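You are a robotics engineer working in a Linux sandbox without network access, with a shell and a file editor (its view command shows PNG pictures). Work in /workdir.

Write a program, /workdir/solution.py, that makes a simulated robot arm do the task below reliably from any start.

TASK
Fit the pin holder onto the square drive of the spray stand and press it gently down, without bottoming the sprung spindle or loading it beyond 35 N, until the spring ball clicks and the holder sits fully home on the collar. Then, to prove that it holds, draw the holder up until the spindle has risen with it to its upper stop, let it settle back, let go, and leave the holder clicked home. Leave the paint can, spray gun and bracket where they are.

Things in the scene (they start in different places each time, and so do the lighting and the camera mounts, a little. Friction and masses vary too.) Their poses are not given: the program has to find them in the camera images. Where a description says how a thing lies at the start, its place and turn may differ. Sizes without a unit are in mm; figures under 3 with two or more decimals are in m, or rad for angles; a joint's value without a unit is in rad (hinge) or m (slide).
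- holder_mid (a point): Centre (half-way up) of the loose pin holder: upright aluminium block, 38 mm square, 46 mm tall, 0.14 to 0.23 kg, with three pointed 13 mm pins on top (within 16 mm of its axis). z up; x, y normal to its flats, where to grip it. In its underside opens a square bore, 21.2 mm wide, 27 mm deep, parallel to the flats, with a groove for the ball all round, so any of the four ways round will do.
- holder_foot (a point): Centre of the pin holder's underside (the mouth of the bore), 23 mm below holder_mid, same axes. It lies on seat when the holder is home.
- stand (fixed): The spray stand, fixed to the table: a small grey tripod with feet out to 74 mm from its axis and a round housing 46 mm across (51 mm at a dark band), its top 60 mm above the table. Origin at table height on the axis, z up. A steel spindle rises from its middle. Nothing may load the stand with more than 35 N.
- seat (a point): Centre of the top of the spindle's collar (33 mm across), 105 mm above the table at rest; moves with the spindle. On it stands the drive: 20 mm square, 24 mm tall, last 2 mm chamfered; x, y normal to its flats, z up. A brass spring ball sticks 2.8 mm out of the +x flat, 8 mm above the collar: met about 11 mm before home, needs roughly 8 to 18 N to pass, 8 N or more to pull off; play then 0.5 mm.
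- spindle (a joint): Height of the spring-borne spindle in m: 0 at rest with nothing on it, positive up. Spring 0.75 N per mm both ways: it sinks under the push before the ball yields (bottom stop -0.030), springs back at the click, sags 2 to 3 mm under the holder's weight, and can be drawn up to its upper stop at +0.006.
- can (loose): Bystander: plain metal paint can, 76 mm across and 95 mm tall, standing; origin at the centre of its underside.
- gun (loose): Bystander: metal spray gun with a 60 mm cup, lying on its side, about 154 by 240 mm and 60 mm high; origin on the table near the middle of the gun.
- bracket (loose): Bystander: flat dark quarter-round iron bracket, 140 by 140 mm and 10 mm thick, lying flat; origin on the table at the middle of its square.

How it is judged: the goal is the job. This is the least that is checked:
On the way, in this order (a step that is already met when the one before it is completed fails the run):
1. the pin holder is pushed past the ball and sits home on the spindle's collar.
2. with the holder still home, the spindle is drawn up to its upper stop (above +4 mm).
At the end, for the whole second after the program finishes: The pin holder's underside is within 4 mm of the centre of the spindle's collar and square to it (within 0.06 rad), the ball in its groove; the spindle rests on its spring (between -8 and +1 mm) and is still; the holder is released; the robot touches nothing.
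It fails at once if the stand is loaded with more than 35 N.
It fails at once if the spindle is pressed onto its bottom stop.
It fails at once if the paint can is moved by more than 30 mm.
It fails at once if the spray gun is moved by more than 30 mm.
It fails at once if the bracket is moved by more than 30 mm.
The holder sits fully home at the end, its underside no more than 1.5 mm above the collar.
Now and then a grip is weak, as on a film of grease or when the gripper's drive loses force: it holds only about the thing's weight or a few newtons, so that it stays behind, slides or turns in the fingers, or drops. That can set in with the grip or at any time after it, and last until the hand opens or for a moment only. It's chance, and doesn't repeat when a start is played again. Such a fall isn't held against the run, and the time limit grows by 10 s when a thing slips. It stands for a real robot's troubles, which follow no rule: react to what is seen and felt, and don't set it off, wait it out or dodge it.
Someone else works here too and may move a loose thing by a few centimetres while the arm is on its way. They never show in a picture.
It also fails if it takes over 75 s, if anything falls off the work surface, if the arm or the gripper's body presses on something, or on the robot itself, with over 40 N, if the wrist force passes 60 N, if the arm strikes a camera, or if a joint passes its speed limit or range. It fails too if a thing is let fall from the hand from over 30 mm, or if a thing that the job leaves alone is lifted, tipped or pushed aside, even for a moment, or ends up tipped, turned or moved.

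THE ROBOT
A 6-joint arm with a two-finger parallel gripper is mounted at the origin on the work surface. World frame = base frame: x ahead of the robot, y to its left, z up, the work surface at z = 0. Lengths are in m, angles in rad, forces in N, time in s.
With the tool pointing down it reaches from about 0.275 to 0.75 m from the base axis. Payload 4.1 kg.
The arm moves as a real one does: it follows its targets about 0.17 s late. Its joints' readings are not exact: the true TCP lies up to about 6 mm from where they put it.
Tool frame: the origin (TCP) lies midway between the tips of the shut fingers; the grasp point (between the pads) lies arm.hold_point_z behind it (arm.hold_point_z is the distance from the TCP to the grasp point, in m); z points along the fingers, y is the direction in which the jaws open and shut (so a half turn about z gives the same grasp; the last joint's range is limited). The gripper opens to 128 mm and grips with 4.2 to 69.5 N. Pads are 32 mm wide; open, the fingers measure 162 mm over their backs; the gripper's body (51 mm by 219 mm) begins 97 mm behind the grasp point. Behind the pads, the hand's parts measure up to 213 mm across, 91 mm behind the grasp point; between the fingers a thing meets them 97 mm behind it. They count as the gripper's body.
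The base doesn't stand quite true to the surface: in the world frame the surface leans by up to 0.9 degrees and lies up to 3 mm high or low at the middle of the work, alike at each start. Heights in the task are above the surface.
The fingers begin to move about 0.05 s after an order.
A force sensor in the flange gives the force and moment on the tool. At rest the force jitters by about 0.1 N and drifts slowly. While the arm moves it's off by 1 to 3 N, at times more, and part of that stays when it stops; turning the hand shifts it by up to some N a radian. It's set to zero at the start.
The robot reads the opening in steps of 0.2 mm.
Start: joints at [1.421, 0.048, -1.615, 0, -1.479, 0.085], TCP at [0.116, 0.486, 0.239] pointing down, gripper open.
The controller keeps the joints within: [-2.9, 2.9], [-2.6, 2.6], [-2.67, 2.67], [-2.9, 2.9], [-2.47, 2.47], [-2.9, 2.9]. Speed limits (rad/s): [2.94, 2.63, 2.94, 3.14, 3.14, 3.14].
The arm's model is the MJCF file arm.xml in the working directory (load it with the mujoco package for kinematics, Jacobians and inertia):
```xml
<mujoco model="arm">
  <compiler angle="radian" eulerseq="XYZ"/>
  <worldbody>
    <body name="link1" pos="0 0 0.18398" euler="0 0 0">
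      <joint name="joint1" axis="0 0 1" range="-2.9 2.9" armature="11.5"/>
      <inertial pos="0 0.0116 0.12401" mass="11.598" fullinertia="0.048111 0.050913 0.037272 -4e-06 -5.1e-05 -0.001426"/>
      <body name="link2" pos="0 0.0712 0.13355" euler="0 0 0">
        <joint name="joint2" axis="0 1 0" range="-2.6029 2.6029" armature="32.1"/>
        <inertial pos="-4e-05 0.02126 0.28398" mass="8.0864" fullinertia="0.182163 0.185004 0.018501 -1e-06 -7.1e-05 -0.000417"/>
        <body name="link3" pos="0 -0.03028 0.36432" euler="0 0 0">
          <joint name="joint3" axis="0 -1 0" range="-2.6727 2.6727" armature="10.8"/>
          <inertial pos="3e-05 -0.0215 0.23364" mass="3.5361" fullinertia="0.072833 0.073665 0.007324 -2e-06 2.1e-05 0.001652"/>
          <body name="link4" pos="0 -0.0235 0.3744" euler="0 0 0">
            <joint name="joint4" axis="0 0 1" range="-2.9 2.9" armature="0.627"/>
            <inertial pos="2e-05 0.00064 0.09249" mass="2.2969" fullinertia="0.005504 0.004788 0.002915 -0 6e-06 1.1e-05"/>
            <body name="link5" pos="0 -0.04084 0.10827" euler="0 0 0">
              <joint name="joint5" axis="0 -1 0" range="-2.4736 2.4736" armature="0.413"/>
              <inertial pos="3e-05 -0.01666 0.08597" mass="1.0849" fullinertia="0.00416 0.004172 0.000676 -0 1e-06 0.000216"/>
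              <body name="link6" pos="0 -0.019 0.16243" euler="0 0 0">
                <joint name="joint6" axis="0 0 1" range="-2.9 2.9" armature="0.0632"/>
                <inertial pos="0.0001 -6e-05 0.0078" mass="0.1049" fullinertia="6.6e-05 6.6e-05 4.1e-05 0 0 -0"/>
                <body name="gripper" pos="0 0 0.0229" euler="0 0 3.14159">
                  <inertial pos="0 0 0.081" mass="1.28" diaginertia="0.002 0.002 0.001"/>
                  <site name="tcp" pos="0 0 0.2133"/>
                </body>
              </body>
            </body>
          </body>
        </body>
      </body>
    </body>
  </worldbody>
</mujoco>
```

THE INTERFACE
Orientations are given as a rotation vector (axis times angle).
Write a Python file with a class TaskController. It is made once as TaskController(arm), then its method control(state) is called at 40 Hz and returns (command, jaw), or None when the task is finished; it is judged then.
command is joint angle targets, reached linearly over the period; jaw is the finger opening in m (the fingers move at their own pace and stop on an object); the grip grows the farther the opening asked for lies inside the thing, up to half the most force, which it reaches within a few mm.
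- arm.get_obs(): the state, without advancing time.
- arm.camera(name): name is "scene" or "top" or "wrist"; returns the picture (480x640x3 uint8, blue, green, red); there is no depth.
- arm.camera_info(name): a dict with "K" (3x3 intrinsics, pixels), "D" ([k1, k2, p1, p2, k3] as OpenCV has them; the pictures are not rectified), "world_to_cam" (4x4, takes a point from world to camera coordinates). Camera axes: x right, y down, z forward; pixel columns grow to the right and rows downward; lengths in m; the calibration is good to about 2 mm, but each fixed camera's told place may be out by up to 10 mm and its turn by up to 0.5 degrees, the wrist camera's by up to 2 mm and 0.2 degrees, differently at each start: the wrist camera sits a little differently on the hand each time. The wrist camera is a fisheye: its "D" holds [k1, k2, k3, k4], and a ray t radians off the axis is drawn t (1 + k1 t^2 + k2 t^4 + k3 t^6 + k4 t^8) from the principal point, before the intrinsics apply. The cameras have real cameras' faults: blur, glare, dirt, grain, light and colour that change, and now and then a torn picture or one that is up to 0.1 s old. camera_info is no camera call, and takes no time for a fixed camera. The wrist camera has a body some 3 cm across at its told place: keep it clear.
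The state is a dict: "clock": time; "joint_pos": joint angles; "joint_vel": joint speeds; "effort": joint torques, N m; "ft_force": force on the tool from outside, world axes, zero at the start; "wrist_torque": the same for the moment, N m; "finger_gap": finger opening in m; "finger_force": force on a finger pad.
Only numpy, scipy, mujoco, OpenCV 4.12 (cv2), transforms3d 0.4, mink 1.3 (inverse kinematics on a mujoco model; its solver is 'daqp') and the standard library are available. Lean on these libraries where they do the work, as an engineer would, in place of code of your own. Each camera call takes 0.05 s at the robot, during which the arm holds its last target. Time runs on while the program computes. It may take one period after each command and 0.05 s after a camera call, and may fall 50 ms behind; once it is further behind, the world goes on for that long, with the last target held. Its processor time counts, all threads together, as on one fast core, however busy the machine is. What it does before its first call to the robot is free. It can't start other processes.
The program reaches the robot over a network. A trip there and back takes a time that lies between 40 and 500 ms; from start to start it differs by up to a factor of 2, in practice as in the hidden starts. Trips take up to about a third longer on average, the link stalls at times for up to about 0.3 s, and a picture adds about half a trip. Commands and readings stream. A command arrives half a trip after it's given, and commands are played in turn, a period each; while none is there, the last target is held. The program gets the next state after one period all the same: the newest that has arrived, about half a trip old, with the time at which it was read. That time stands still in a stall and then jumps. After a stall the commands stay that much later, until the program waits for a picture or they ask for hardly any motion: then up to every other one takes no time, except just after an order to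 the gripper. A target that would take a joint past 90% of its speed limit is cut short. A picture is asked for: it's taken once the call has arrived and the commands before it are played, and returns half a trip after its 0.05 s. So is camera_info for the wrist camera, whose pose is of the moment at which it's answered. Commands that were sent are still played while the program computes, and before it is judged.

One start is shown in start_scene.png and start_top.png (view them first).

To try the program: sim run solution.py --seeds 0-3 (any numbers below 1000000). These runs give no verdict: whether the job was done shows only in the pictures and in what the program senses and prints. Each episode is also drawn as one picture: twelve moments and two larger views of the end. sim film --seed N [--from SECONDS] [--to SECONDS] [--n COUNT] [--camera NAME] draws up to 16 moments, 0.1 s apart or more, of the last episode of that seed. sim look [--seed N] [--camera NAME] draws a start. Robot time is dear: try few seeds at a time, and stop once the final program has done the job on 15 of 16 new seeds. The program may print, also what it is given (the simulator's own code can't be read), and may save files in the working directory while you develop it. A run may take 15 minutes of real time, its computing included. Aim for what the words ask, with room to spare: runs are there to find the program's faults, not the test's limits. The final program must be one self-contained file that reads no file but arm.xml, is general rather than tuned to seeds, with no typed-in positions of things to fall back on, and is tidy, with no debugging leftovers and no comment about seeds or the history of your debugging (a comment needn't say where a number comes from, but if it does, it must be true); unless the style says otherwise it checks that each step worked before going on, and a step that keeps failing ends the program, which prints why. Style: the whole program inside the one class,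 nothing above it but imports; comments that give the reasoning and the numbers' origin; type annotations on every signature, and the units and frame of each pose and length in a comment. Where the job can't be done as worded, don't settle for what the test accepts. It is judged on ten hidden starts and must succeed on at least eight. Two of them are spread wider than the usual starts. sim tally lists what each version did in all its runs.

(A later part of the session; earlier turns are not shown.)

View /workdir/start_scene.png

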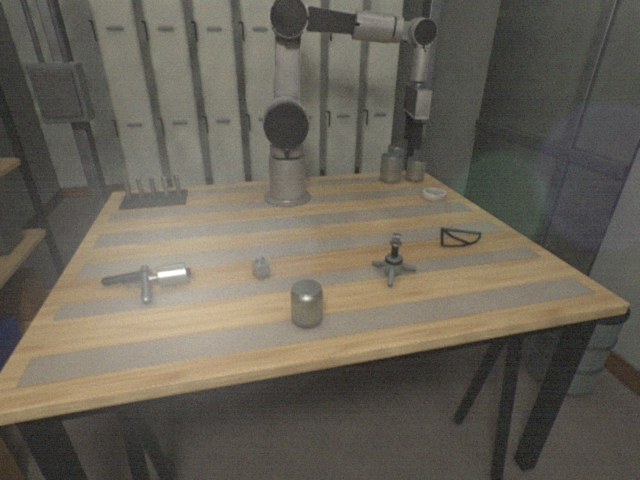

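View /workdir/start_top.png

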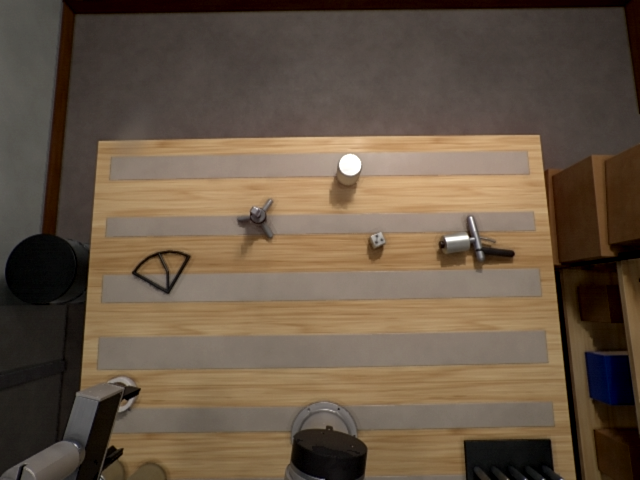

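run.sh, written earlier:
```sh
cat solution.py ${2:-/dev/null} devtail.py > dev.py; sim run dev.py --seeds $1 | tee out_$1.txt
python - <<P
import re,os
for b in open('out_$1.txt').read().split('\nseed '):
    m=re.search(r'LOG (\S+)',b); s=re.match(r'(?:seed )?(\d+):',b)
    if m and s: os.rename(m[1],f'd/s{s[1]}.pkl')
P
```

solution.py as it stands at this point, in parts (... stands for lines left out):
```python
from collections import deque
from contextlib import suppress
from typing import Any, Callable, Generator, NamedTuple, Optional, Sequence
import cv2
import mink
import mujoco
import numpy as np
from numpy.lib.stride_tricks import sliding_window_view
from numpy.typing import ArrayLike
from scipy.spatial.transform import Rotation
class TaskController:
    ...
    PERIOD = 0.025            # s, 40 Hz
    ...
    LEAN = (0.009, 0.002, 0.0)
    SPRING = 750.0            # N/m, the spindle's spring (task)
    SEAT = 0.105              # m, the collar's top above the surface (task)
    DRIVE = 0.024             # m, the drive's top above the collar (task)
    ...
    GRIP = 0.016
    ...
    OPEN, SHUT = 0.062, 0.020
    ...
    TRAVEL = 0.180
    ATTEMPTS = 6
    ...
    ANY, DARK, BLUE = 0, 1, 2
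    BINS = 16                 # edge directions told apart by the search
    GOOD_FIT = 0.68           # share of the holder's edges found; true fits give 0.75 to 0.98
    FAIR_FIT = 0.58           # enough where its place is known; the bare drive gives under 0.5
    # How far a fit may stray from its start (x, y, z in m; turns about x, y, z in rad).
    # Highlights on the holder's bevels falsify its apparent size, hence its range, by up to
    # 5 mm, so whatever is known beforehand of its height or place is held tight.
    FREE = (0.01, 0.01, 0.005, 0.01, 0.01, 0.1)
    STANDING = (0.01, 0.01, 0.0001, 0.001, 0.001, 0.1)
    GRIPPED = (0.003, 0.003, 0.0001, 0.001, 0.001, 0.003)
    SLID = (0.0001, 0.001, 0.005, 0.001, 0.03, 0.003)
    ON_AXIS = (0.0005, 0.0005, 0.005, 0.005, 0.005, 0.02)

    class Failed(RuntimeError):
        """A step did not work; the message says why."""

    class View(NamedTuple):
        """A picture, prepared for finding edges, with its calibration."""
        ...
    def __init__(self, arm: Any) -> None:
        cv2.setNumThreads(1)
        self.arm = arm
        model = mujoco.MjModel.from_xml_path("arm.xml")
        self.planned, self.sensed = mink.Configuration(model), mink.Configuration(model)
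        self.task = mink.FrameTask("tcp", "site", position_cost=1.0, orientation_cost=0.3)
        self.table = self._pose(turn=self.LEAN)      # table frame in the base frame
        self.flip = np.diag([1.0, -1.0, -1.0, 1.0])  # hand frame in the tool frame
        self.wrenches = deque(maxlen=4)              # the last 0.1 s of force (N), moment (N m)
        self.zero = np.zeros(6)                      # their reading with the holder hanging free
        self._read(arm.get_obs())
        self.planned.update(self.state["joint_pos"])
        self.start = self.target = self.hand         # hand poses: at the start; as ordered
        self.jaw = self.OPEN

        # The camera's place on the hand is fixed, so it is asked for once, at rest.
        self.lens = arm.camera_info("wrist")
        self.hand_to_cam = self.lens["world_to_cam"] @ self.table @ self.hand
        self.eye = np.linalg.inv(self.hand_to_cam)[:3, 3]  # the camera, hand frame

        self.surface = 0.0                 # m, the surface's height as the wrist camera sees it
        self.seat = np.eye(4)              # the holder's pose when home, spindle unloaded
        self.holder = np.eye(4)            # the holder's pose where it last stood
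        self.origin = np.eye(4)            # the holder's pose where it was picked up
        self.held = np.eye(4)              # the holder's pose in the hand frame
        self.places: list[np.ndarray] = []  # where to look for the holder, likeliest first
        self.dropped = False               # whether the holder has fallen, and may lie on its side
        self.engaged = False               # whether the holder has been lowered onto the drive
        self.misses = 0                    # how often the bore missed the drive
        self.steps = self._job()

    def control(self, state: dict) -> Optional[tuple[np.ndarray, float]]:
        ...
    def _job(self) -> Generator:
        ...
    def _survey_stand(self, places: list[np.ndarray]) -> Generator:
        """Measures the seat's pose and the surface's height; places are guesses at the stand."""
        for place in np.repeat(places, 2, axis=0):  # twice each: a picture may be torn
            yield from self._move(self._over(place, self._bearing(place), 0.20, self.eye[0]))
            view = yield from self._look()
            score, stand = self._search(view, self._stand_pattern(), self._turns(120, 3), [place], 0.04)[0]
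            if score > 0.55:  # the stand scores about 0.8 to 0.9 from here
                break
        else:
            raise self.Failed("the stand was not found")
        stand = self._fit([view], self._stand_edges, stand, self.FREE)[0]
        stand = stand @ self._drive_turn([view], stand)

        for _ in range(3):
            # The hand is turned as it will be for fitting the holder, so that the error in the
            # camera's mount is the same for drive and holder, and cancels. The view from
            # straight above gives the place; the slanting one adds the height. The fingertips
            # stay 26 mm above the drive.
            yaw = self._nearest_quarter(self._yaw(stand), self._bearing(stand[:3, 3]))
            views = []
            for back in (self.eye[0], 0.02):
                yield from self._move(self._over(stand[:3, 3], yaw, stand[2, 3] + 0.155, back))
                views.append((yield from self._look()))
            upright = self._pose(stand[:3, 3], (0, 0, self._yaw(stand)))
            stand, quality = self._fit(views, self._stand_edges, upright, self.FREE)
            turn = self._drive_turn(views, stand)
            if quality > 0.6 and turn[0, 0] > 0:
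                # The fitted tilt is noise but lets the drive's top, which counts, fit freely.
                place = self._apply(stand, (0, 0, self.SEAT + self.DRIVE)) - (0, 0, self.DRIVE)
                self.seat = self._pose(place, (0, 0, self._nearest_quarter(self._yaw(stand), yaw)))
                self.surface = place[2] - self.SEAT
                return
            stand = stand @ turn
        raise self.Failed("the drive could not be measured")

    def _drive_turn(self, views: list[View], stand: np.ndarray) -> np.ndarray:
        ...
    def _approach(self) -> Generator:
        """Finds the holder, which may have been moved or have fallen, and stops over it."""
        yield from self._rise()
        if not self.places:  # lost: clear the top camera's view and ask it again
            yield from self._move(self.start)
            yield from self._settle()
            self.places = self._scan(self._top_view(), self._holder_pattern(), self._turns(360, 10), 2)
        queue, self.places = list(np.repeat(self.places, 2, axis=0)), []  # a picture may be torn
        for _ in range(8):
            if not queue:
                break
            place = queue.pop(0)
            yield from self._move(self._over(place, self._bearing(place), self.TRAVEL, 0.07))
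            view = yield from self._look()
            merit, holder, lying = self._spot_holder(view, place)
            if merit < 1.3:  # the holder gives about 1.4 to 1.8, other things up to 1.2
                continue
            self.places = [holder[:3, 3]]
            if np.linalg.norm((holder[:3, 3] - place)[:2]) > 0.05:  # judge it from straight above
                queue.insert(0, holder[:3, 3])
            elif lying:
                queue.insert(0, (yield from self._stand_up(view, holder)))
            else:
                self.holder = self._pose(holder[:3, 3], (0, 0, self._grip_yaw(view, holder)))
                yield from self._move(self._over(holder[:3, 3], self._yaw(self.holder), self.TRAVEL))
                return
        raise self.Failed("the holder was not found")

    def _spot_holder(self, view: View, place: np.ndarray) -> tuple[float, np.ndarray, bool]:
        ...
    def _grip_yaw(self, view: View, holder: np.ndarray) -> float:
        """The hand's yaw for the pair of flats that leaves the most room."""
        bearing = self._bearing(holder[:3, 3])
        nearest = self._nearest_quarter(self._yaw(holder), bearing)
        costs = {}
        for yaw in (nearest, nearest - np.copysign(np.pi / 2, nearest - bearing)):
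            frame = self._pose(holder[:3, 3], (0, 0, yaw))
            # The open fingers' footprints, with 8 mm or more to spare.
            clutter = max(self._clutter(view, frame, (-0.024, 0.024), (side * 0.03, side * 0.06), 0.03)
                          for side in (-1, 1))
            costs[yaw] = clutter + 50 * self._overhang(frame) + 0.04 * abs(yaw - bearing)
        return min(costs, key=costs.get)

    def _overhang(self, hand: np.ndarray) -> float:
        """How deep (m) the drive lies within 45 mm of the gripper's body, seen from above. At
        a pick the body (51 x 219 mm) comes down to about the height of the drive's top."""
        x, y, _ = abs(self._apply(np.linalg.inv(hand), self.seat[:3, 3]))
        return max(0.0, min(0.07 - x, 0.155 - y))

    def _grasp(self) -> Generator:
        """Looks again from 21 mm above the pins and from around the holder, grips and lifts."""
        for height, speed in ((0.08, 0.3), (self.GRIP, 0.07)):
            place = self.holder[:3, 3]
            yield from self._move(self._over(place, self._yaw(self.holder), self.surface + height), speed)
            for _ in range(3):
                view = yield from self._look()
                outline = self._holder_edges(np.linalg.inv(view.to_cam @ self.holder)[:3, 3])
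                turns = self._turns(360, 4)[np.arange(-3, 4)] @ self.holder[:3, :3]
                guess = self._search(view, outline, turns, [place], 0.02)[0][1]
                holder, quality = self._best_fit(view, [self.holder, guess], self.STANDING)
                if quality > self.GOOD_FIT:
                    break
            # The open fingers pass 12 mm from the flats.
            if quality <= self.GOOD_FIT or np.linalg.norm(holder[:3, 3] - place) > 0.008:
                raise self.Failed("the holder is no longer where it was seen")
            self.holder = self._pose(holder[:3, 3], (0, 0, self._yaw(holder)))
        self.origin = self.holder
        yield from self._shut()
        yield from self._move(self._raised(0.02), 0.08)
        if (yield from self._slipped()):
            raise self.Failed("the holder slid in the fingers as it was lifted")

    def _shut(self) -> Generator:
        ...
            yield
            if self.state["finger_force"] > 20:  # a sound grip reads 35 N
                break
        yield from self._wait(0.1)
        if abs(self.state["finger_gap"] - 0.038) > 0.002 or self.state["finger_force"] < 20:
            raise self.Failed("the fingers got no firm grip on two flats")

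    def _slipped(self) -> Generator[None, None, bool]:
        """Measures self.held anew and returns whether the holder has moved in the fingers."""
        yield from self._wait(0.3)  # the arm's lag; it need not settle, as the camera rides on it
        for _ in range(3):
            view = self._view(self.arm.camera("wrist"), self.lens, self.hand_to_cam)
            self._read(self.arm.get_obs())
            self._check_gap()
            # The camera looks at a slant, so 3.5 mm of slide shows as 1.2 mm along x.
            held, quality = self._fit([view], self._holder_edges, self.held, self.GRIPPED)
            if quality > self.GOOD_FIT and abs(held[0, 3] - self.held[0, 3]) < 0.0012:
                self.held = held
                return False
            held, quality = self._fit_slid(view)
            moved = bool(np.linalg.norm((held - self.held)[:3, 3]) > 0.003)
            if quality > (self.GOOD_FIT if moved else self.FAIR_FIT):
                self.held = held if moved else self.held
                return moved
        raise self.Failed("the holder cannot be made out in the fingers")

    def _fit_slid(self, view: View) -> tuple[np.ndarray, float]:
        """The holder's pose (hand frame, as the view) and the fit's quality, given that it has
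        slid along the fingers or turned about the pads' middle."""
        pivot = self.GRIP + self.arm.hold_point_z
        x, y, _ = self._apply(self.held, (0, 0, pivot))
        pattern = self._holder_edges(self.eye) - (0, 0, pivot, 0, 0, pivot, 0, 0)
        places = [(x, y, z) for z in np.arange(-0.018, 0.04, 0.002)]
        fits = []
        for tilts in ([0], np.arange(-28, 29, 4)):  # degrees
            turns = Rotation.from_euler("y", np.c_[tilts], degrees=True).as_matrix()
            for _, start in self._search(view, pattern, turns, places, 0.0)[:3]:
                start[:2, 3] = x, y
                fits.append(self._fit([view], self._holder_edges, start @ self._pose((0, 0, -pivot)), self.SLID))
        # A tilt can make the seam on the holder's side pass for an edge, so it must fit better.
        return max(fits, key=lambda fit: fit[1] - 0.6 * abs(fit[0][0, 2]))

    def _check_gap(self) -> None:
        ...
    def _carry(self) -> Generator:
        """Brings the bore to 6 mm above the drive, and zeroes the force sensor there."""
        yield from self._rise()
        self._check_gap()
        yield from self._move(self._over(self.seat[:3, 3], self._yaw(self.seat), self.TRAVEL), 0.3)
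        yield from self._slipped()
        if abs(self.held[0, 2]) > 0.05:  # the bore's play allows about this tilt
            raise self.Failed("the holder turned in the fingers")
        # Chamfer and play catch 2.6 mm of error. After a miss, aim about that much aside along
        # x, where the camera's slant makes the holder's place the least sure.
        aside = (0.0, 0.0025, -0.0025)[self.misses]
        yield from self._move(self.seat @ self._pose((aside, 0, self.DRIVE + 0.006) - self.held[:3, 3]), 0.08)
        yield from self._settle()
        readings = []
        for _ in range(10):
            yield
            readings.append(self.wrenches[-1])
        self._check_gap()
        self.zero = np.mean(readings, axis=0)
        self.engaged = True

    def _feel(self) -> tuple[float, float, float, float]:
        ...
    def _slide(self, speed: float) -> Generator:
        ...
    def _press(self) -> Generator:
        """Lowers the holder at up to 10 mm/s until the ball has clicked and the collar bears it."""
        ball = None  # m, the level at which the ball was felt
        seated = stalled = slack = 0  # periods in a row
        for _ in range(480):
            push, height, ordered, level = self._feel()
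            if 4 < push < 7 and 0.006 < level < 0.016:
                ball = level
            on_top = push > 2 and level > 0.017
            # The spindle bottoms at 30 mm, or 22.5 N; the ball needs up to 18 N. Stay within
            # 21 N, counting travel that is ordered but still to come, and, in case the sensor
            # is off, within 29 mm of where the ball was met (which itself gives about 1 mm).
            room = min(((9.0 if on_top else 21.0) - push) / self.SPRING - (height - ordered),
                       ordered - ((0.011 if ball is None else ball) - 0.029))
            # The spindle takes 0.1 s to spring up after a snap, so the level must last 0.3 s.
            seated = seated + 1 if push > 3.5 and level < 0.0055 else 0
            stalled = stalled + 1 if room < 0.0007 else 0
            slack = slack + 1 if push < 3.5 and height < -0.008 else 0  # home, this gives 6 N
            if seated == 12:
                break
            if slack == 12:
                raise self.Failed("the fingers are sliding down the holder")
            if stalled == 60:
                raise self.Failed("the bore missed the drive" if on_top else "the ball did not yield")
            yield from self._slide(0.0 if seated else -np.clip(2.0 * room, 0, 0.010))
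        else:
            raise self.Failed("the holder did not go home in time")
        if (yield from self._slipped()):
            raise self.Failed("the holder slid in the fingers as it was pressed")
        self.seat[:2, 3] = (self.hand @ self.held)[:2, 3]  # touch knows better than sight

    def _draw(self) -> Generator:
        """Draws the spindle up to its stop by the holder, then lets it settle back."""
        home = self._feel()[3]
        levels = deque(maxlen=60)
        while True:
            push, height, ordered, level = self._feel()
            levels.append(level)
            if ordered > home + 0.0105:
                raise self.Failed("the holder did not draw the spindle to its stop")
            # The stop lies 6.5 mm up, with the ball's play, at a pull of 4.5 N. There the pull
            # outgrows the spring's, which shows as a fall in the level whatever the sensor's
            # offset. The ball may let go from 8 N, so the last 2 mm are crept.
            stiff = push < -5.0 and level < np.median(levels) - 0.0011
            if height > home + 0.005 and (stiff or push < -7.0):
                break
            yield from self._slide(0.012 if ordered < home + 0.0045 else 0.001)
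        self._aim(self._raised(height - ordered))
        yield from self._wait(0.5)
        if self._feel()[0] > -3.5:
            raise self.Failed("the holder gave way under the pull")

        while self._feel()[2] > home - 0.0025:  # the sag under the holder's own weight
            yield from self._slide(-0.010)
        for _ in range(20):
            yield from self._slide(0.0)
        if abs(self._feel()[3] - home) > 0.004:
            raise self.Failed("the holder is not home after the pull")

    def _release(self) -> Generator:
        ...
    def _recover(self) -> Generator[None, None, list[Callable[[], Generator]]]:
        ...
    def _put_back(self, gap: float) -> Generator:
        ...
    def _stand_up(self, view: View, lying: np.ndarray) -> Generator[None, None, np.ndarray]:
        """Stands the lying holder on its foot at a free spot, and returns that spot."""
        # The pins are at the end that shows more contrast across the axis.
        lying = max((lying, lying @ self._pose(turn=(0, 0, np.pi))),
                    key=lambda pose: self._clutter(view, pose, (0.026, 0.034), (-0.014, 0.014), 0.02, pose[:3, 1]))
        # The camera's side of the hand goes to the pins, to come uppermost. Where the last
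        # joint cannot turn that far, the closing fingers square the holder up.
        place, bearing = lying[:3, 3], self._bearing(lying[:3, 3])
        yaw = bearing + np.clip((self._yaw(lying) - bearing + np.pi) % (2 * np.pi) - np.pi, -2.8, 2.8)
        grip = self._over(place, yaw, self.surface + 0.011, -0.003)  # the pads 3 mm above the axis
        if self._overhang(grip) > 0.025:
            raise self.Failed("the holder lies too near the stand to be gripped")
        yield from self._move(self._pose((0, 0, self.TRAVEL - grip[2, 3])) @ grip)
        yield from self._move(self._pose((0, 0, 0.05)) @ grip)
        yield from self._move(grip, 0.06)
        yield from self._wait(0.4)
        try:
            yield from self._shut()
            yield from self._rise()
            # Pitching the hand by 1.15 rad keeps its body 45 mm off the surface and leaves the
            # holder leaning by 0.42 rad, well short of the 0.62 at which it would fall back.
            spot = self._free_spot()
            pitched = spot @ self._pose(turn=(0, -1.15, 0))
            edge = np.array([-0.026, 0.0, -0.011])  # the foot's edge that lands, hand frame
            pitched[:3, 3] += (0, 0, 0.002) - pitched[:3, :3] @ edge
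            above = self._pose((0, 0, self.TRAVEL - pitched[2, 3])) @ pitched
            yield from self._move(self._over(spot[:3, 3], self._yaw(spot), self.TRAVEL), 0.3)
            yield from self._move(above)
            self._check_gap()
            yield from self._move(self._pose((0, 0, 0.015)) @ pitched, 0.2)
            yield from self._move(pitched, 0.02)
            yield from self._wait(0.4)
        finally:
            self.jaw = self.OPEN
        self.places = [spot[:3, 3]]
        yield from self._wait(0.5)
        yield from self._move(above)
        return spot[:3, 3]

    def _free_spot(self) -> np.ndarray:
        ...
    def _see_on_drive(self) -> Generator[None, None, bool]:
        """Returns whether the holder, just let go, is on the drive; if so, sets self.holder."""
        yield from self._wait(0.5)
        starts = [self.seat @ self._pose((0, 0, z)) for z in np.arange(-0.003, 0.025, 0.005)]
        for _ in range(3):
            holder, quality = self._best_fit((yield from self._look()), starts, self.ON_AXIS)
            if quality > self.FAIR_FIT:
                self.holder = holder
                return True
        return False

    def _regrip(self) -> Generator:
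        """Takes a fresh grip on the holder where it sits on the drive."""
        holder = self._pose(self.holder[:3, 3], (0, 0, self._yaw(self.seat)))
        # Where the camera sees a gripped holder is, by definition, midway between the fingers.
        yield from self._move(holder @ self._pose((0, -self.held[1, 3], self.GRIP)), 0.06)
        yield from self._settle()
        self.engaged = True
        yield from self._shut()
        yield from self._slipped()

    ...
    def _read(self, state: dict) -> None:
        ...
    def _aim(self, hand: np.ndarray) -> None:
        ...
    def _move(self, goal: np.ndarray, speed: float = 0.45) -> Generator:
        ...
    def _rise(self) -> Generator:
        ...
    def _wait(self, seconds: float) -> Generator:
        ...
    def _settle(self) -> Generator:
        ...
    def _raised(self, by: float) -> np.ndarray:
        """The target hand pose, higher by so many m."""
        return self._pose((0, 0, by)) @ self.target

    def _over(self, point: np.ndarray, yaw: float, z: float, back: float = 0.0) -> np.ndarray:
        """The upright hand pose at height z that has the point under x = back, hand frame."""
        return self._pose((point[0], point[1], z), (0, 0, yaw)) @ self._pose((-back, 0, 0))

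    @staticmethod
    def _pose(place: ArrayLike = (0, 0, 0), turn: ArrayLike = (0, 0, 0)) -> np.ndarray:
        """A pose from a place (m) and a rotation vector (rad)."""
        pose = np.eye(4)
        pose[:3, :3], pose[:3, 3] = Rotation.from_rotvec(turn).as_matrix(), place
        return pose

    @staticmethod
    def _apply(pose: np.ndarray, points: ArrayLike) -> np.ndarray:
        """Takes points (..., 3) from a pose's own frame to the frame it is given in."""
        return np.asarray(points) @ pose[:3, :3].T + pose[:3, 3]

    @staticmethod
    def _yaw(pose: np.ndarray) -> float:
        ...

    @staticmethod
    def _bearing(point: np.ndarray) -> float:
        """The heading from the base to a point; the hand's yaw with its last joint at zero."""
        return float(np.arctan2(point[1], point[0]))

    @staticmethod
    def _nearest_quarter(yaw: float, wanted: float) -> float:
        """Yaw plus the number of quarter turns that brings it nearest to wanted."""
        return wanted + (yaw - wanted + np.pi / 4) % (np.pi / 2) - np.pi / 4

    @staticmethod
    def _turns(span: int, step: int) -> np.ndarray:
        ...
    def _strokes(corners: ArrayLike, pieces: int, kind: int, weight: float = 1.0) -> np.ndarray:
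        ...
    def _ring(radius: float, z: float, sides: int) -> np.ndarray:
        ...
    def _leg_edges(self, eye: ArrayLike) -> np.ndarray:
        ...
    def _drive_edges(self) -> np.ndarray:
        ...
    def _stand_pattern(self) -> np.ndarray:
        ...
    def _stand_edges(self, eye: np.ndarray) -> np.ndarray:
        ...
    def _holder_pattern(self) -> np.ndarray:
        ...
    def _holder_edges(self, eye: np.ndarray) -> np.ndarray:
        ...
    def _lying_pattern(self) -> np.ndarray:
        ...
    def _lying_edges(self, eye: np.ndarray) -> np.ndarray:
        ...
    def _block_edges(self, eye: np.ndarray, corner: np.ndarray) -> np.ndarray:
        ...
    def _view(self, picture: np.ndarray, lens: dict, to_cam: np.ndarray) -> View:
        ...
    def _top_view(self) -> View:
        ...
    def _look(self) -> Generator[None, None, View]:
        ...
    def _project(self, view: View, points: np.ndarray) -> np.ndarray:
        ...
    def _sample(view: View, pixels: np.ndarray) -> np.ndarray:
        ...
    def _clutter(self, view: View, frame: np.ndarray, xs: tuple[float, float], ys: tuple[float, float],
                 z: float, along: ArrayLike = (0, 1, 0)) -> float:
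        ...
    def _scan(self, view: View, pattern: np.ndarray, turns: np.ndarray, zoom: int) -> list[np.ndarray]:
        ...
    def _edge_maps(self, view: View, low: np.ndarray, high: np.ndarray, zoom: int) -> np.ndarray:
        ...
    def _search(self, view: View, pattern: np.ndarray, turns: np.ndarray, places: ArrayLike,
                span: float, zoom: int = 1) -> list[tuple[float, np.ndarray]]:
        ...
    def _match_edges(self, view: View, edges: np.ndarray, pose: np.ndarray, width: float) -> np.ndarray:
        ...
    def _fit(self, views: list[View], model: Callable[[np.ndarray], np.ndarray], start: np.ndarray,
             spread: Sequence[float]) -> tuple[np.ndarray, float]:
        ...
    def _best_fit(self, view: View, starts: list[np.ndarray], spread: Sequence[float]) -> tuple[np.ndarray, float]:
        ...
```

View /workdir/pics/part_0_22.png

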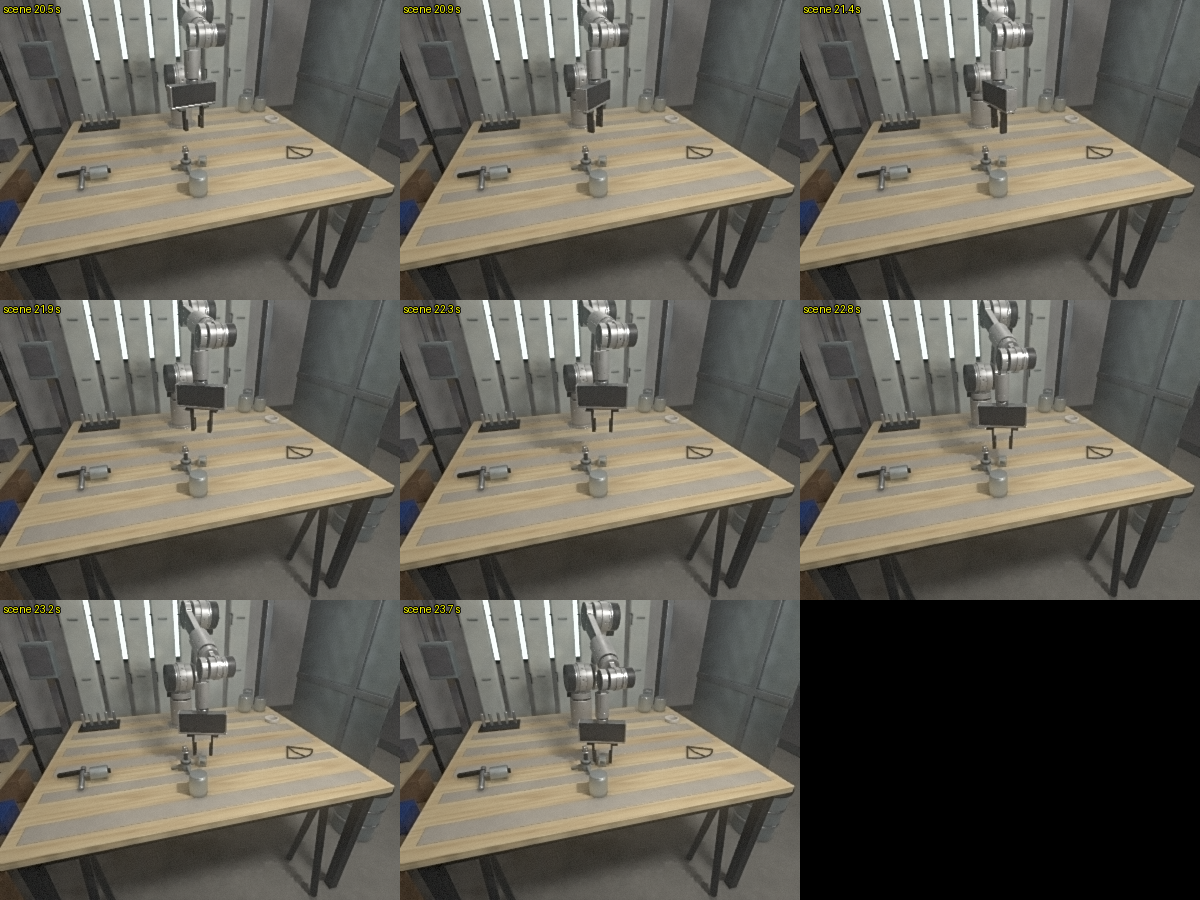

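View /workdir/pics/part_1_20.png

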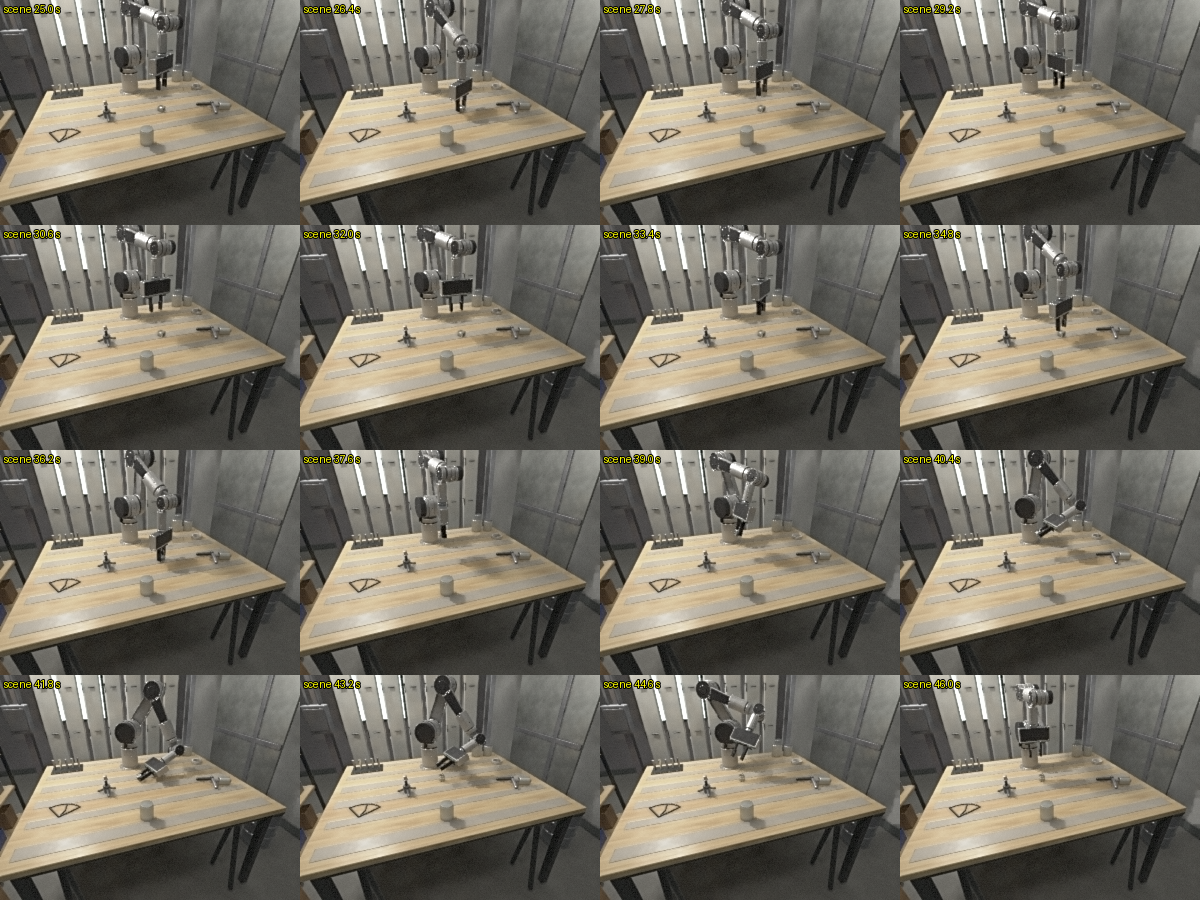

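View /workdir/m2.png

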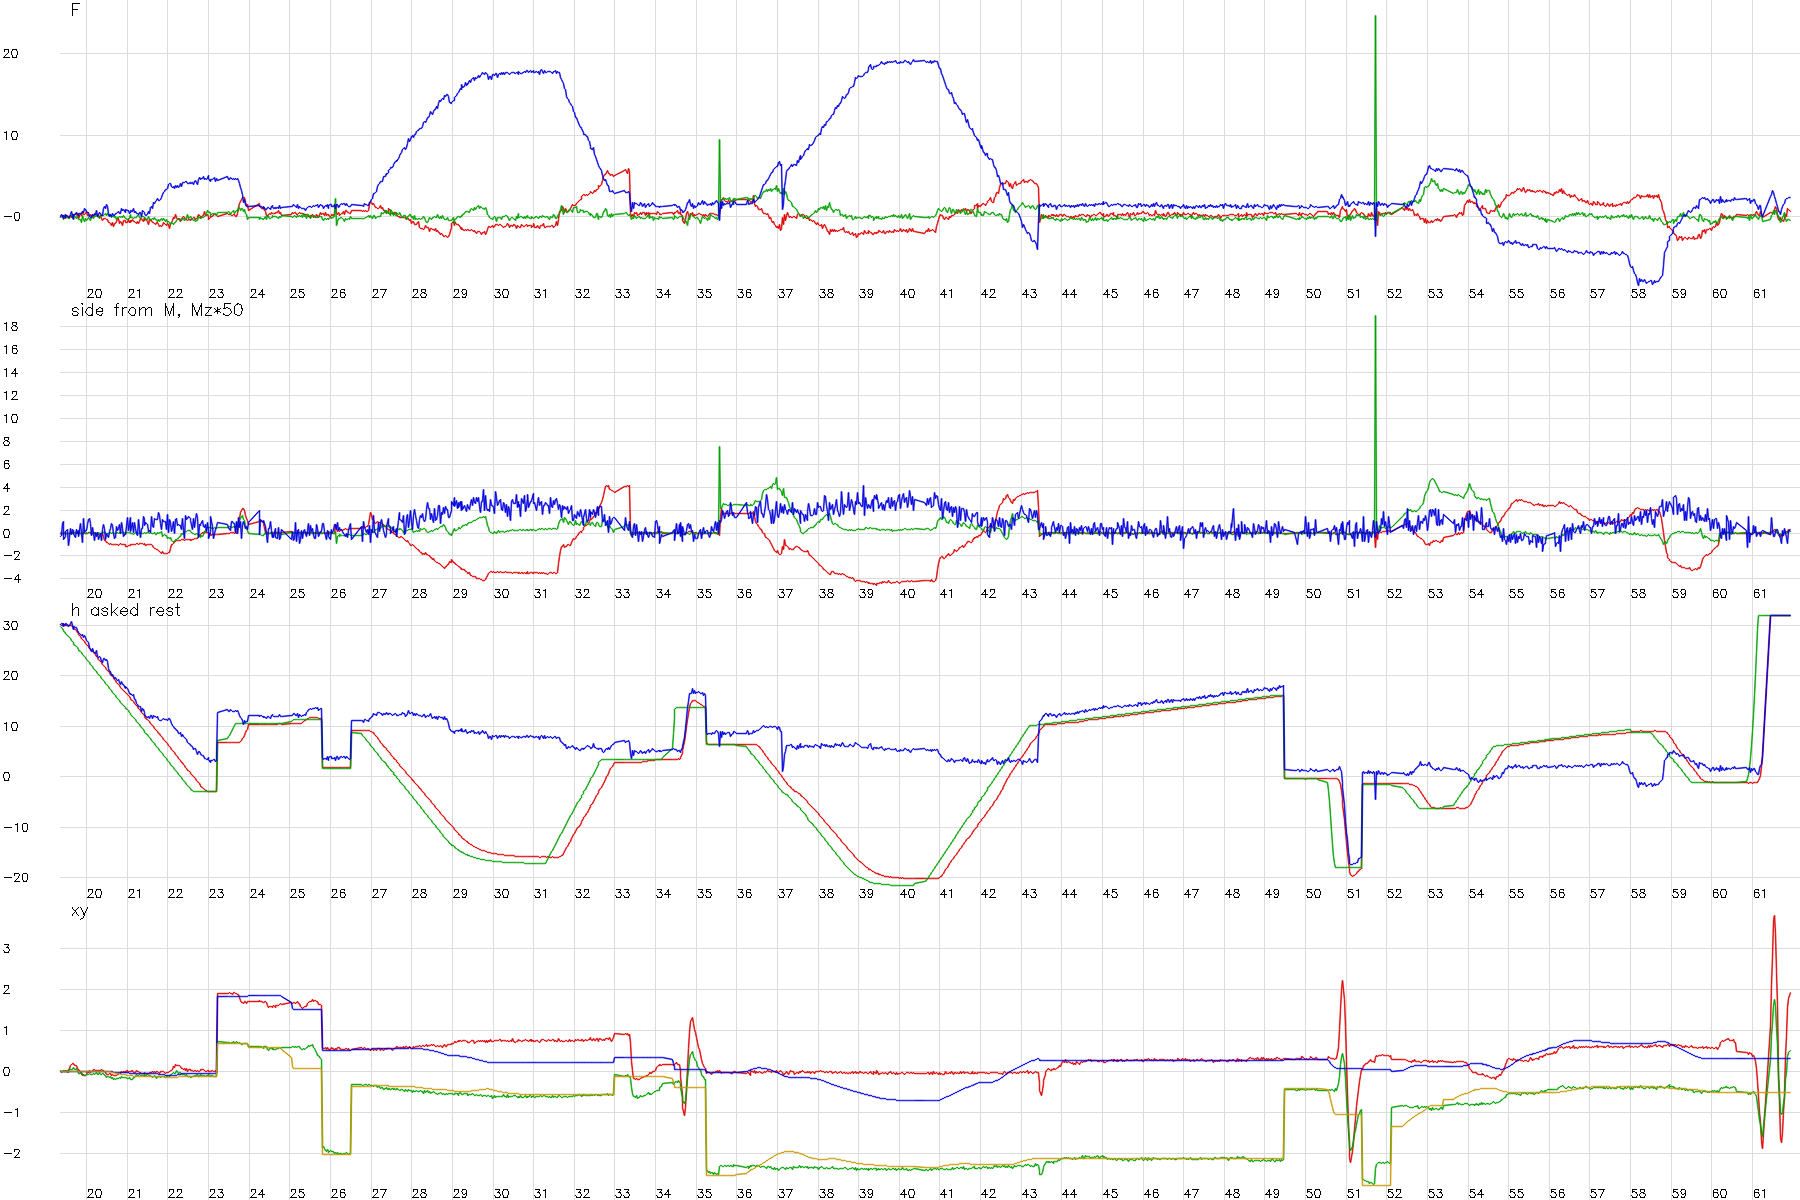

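```bash
cd /workdir; python - <<'E'
s=open('solution.py').read()
def rep(a,b):
    global s
    assert a in s,a
    s=s.replace(a,b)
def between(a,b,new):
    global s
    i=s.index(a);j=s.index(b,i);s=s[:i]+new+s[j:]
between("            # The hand is turned as it will be","            views = []",'''            # The ball tilts a holder that rides loose on it by 0.09 rad. With the ball facing
            # a finger, a fresh grip squares that up again.
            yaw = self._nearest(self._yaw(stand) + np.pi / 2, self._bearing(stand[:3, 3]), np.pi)
            # The hand looks with the yaw that it will fit the holder with, so that the error in
            # the camera's mount is the same for drive and holder, and cancels. The view from
            # straight above gives the place; the slanting one adds the height. The fingertips
            # stay 26 mm above the drive.
''')
rep("                self.seat = self._pose(place, (0, 0, self._nearest_quarter(self._yaw(stand), yaw)))\n                self.surface = place[2] - self.SEAT\n",
"                self.seat = self._pose(place, (0, 0, self._nearest(self._yaw(stand), yaw, np.pi / 2)))\n                self.stand, self.surface = stand, place[2] - self.SEAT\n")
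rep("self._nearest_quarter(self._yaw(holder), bearing)","self._nearest(self._yaw(holder), bearing, np.pi / 2)")
between("    def _nearest_quarter","    @staticmethod",'''    def _nearest(yaw: float, wanted: float, step: float) -> float:
        """Yaw plus the whole number of steps that brings it nearest to wanted."""
        return yaw + step * round((wanted - yaw) / step)

''')
rep("        yaw = bearing + np.clip((self._yaw(lying) - bearing + np.pi) % (2 * np.pi) - np.pi, -2.8, 2.8)","        yaw = np.clip(self._nearest(self._yaw(lying), bearing, 2 * np.pi), bearing - 2.8, bearing + 2.8)")
rep("        self.seat = np.eye(4) ","        self.stand = np.eye(4)             # the stand's pose\n        self.seat = np.eye(4) ")
rep("clutter + 50 * self._overhang(frame) + 0.04","clutter + self._crowded(frame) + 0.04")
between("    def _overhang","            place = self.holder[:3, 3]",'''    def _crowded(self, hand: np.ndarray) -> bool:
        """Whether the open hand, lowered to the surface there, would come within 5 mm of the
        stand: its body (51 x 219 mm) of the drive's corners, or a finger of a leg."""
        to_hand = np.linalg.inv(hand) @ self.stand
        legs = np.vstack([np.linspace(0, 0.067, 12)[:, None] * turn[:, 0] for turn in self._turns(360, 120)])
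        reach = abs(self._apply(to_hand, legs)[:, :2])
        return bool(np.all(reach[0] < (0.045, 0.129)) or np.all(reach < (0.029, 0.061), axis=1).any())

    def _grasp(self) -> Generator:
        """Looks again from 21 mm above the pins and from around the holder, grips and lifts."""
        # Close to the stand, a grip 17 mm higher passes over both its legs and its drive.
        grip = self.GRIP + 0.017 * self._crowded(self.holder)
        for height, speed in ((0.08, 0.3), (grip, 0.07)):
''')
rep("if self._overhang(grip) > 0.025:","if self._crowded(grip):")
between("    def _shut","    def _slipped",'''    def _shut(self, skew: float = 0.002) -> Generator:
        """Grips self.holder, which the fingers centre and square as they close; the gap may
        then differ from the holder's width by skew (m)."""
        x, _, z = self._apply(np.linalg.inv(self.hand), self.holder[:3, 3])
        self.held = self._pose((x, self.held[1, 3], z))
        # The last stretch at 25 mm/s: at full speed the first finger strikes with about 25 N.
        for self.jaw in np.arange(0.050, 0.035, -0.025 * self.PERIOD):
            yield
        self.jaw = self.SHUT
        for _ in range(40):
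            yield
            if self.state["finger_force"] > 20:  # a sound grip reads 35 N
                break
        yield from self._wait(0.1)
        if abs(self.state["finger_gap"] - 0.038) > skew or self.state["finger_force"] < 20:
            raise self.Failed("the fingers got no firm grip on two flats")

''')
rep("        for self.jaw in np.arange(0.050, 0.035, -0.025 * self.PERIOD):\n            yield\n","        for opening in np.arange(0.050, 0.035, -0.025 * self.PERIOD):\n            self.jaw = opening\n            yield\n")
rep("            yield from self._shut()\n            yield from self._rise()","            yield from self._shut(0.006)\n            yield from self._rise()")
rep("pivot = self.GRIP + self.arm.hold_point_z","pivot = self.arm.hold_point_z - self.held[2, 3]  # m up the holder's axis")
rep("        places = [(x, y, z) for z in np.arange(-0.018, 0.04, 0.002)]","        places = [(x, y, foot + pivot) for foot in np.arange(-0.046, 0.014, 0.002)]")
rep("                ball = level\n","                ball = level\n                self.seat[:2, 3] = (self.hand @ self.held)[:2, 3]  # touch knows better than sight\n")
rep("        self.seat[:2, 3] = (self.hand @ self.held)[:2, 3]  # touch knows better than sight\n\n    def _draw","\n    def _draw")
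rep("        ball = None  # m, the level at which the ball was felt\n","        ball = 0.011  # m, the level at which the ball bears the holder: as told, until felt\n")
rep("((0.011 if ball is None else ball) - 0.029))","(ball - 0.029))")
rep("level < 0.0055 else 0","level < max(0.0055, ball - 0.006) else 0")
rep("            if ordered > home + 0.0105:\n","            if ordered > home + 0.0105 or height > home + 0.0045 and push > -1.0:\n")
rep("        starts = [self.seat @ self._pose((0, 0, z)) for z in np.arange(-0.003, 0.025, 0.005)]\n",
"""        axis = self._pose(self.seat[:3, 3], (0, 0, self._yaw(self.stand)))
        starts = [axis @ self._pose((0, 0, z)) for z in np.arange(-0.003, 0.025, 0.005)]
        starts += [axis @ self._pose((0, 0, z), (0, -0.09, 0)) for z in (0.006, 0.01)]  # tilted by the ball
""")
rep("0.005, 0.005, 0.005, 0.02)","0.005, 0.01, 0.01, 0.02)")
between("        holder = self._pose(self.holder[:3, 3], (0, 0, self._yaw(self.seat)))","        yield from self._settle()",'''        # The camera's mount is off by as much as a gripped holder seems off centre, along y.
        height = self.holder[2, 3] - self.seat[2, 3] + self.GRIP
        yield from self._move(self.seat @ self._pose((0, -self.held[1, 3], height)), 0.06)
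''')
open('solution.py','w').write(s)
E
python - <<'E'
s=open('/workdir/devtail.py').read()
s=s.replace("    def _rec(","    def _fit_slid(s,view):\n        s.quiet=True; r=super()._fit_slid(view); s.quiet=False; s._rec(view,s._holder_edges,r,s.held,s.SLID); return r\n    def _rec(")
open('/workdir/devtail.py','w').write(s)
E
bash run.sh 19,21 fA.py; bash run.sh 23 fC.py
```

```text
seed 19: ran (47.78 s, 0.24 s of it while the program computed)
  peaks (forces smoothed over 0.04 s; joint_speed as a share of its limit): {'wrist_N': 11.88, 'joint_speed': 0.62}
  printed:
    3.3   fit FREE 0.80 [536.7, -119.7, 0.4, 84.7, -1.0, -0.5] 0.89
    7.1   fit FREE 0.90 [534.3, -120.6, 0.7, -35.2, 0.7, -0.0] 0.45
    7.1 seat [535.7, -121.5, 105.7, 54.8, 0.0, 0.0] 0.0007
    9.7   fit STANDING 0.94 [503.5, 331.8, 0.7, -35.4, -0.0, 0.0] 0.81
    11.8   fit STANDING 0.89 [503.7, 330.8, 0.7, 57.9, -0.0, 0.0] 0.84
    14.2   fit STANDING 0.71 [502.5, 330.2, 0.7, 55.1, -0.0, -0.0] 0.77
    15.8   fit GRIPPED 0.82 [-0.8, 2.1, -16.0, -0.1, 0.0, -0.0] 
    18.4   fit GRIPPED 0.87 [-0.7, 2.3, -16.0, -0.1, 0.0, -0.0] 
    Attempt 1 failed: the fingers are sliding down the holder.
    24.6 _recover
    25.8   fit GRIPPED 0.58 [0.9, 2.8, -16.0, -0.1, 0.0, -0.0] 
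    25.8   fit SLID 0.89 [-0.7, 2.5, -5.6, 0.0, -1.9, 0.0] 0.63
    26.6   fit ON_AXIS 0.86 [535.2, -121.5, 112.1, -35.0, -5.4, 0.5] 
    26.6 _regrip
    28.8   fit GRIPPED 0.81 [0.7, 2.6, -16.2, -0.0, -0.0, -0.0] 
    31.3   fit GRIPPED 0.87 [0.6, 2.5, -16.2, -0.1, -0.0, -0.0] 
    31.3 PRESS peak 13.10 side 4.37 home 0.0018 seat shift [0.26 0.9 ]
    Attempt 2 failed: the holder did not draw the spindle to its stop.
    33.0 _recover
    33.5   fit GRIPPED 0.73 [2.6, 2.7, -16.2, -0.1, -0.0, -0.0] 
    33.5   fit SLID 0.89 [0.6, 2.2, -25.6, 0.0, -1.8, 0.0] 0.61
    34.3   fit ON_AXIS 0.90 [534.9, -121.1, 104.3, -35.2, 0.1, 1.0] 
    34.3 _regrip
    36.5   fit GRIPPED 0.81 [-0.4, 2.5, -15.9, -0.1, 0.0, -0.0] 
    37.9   fit GRIPPED 0.84 [-0.4, 2.5, -15.9, -0.1, 0.0, -0.0] 
    37.9 PRESS peak 5.89 side 1.08 home 0.0009 seat shift [0.26 0.9 ]
    44.4 DRAW peak -6.86 side 2.78 top 0.0089 level 0.0010
    45.3   fit ON_AXIS 0.91 [535.2, -121.4, 103.9, -35.4, 0.3, 1.1] 
    46.4 END [-0.5, -0.5, -1.8, -90.2, 0.3, 1.1]
    Done: the holder is clicked home and held the pull to the upper stop.
    LOG d/r_49719.pkl
seed 21: ran (44.24 s, 0.3 s of it while the program computed)
  peaks (forces smoothed over 0.04 s; joint_speed as a share of its limit): {'wrist_N': 10.68, 'joint_speed': 0.61}
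  printed:
    3.1   fit FREE 0.87 [633.6, 107.6, -0.4, 87.0, -0.4, 0.5] 0.90
    6.2   fit FREE 0.85 [633.2, 108.3, -1.4, -33.2, 0.4, 0.2] 0.45
    6.2 seat [633.7, 107.4, 103.6, 56.8, 0.0, 0.0] -0.0014
    8.5   fit STANDING 0.99 [572.3, -115.6, -1.4, -143.4, 0.0, 0.0] 0.74
    10.8   fit STANDING 0.96 [571.2, -115.6, -1.4, 36.9, 0.0, 0.0] 0.83
    13.0   fit STANDING 0.95 [570.2, -115.3, -1.4, 36.0, -0.0, -0.0] 0.82
    14.6   fit GRIPPED 0.89 [-0.8, 0.5, -16.2, 0.0, -0.0, 0.0] 
    16.5   fit GRIPPED 0.84 [-1.0, 0.4, -16.2, 0.1, -0.0, 0.0] 
    22.9   fit GRIPPED 0.67 [-3.6, 1.6, -16.1, 0.1, -0.0, 0.0] 
    22.9   fit SLID 0.77 [-1.0, 1.2, -7.0, 0.0, 1.3, -0.0] 0.64
    Attempt 1 failed: the holder slid in the fingers as it was pressed.
    22.9 _recover
    23.6   fit GRIPPED 0.79 [-1.0, 1.1, -7.0, 0.0, 1.3, -0.0] 
    24.5   fit ON_AXIS 0.96 [634.2, 107.2, 111.4, -32.8, -4.6, -0.4] 
    24.5 _regrip
    26.7   fit GRIPPED 0.80 [1.2, 1.0, -16.3, 0.0, 0.0, -0.0] 
    29.0   fit GRIPPED 0.77 [1.2, 1.1, -16.3, 0.0, 0.0, 0.0] 
    29.0 PRESS peak 12.34 side 4.35 home 0.0040 seat shift [0.9  0.13]
    Attempt 2 failed: the holder did not draw the spindle to its stop.
    30.6 _recover
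    31.1   fit GRIPPED 0.78 [2.9, 2.0, -16.3, 0.0, -0.0, -0.0] 
    31.1   fit SLID 0.89 [1.2, 1.0, -23.7, -0.0, 0.4, 0.0] 0.63
    31.9   fit ON_AXIS 0.90 [634.2, 107.5, 103.5, -33.6, 0.6, -0.3] 
    31.9 _regrip
    34.0   fit GRIPPED 0.84 [-0.6, 0.7, -15.8, 0.0, 0.0, 0.0] 
    35.3   fit GRIPPED 0.81 [-0.5, 0.6, -15.8, 0.0, 0.0, 0.0] 
    35.3 PRESS peak 6.24 side 0.85 home 0.0034 seat shift [0.9  0.13]
    41.0 DRAW peak -6.85 side 4.88 top 0.0109 level 0.0039
    41.8   fit ON_AXIS 0.95 [634.5, 107.2, 102.7, -32.8, 1.1, 0.7] 
    42.9 END [-0.6, -1.0, -0.8, -89.6, 1.1, 0.7]
    Done: the holder is clicked home and held the pull to the upper stop.
    LOG d/r_58353.pkl
seed 19 drawn, picture: /workdir/pics/film_26_19.png
seed 21 drawn, picture: /workdir/pics/film_26_21.png
2 run
seed 23: ran (62.13 s, 0.43 s of it while the program computed)
  peaks (forces smoothed over 0.04 s; joint_speed as a share of its limit): {'wrist_N': 8.81, 'joint_speed': 0.7}; upsets: ['holder was moved 27 mm at 8.0 s']
  printed:
    3.1   fit FREE 0.80 [614.4, 268.6, -3.6, 88.9, 0.5, 0.4] 0.83
    6.8   fit FREE 0.84 [614.9, 268.9, -0.9, -30.8, 0.3, 0.3] 0.60
    6.8 seat [615.2, 268.1, 104.1, 59.2, 0.0, 0.0] -0.0009
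    9.6   fit STANDING 0.85 [647.9, -155.9, -0.9, 18.6, 0.0, 0.0] 0.73
    12.2   fit STANDING 0.88 [649.3, -155.2, -0.9, -71.0, -0.0, -0.0] 0.83
    14.1   fit STANDING 0.91 [649.0, -155.4, -0.9, -71.4, 0.0, 0.0] 0.81
    15.7   fit GRIPPED 0.70 [0.2, 0.2, -16.3, 0.0, 0.0, -0.0] 
    Attempt 1 failed: the holder dropped out of the fingers.
    18.4 _recover
    19.7   fit ON_AXIS 0.47 [614.3, 268.5, 96.1, -30.1, -0.8, -0.2] 
    20.0   fit ON_AXIS 0.43 [614.8, 268.4, 112.2, -31.0, -5.6, 0.1] 
    20.4   fit ON_AXIS 0.44 [614.2, 268.5, 98.0, -30.0, -0.8, -0.1] 
    22.4   fit STANDING 0.51 [669.4, 31.6, -0.9, -168.8, 0.0, -0.0] 0.47
    22.4   fit STANDING 0.72 [671.5, 16.4, -0.9, -78.6, 0.0, -0.0] 0.75
    23.7   fit STANDING 0.66 [669.6, 31.5, -0.9, -170.5, -0.0, 0.0] 0.49
    23.7   fit STANDING 0.92 [671.5, 16.7, -0.9, 100.4, 0.0, 0.0] 0.75
    23.7 _stand_up
    37.7   fit STANDING 0.86 [382.7, 28.0, -0.9, 98.6, -0.0, 0.0] 0.63
    37.7   fit STANDING 0.65 [381.7, 31.8, -0.9, 98.9, 0.0, 0.0] 0.59
    40.2   fit STANDING 0.93 [381.9, 27.2, -0.9, 9.5, 0.0, 0.0] 0.83
    42.3   fit STANDING 0.80 [382.0, 26.6, -0.9, 9.0, 0.0, -0.0] 0.80
    43.9   fit GRIPPED 0.68 [0.1, -0.0, -16.0, -0.0, 0.0, -0.0] 
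    43.9   fit SLID 0.88 [0.1, 0.5, -14.4, 0.0, 1.4, 0.0] 0.54
    46.3   fit GRIPPED 0.77 [-0.0, -0.1, -16.0, 0.0, -0.0, 0.0] 
    52.6   fit GRIPPED 0.79 [0.0, -0.1, -16.0, -0.0, 0.0, -0.0] 
    52.6 PRESS peak 10.30 side 5.65 home -0.0003 seat shift [ 0.02 -1.19]
    58.8 DRAW peak -7.58 side 4.16 top 0.0071 level -0.0010
    59.6   fit ON_AXIS 0.94 [616.7, 268.7, 105.9, -30.8, -0.1, -0.8] 
    60.7 END [1.3, 0.2, 1.8, -90.0, -0.1, -0.8]
    Done: the holder is clicked home and held the pull to the upper stop.
    LOG d/r_98902.pkl
seed 23 drawn, picture: /workdir/pics/film_27_23.png
1 run
```

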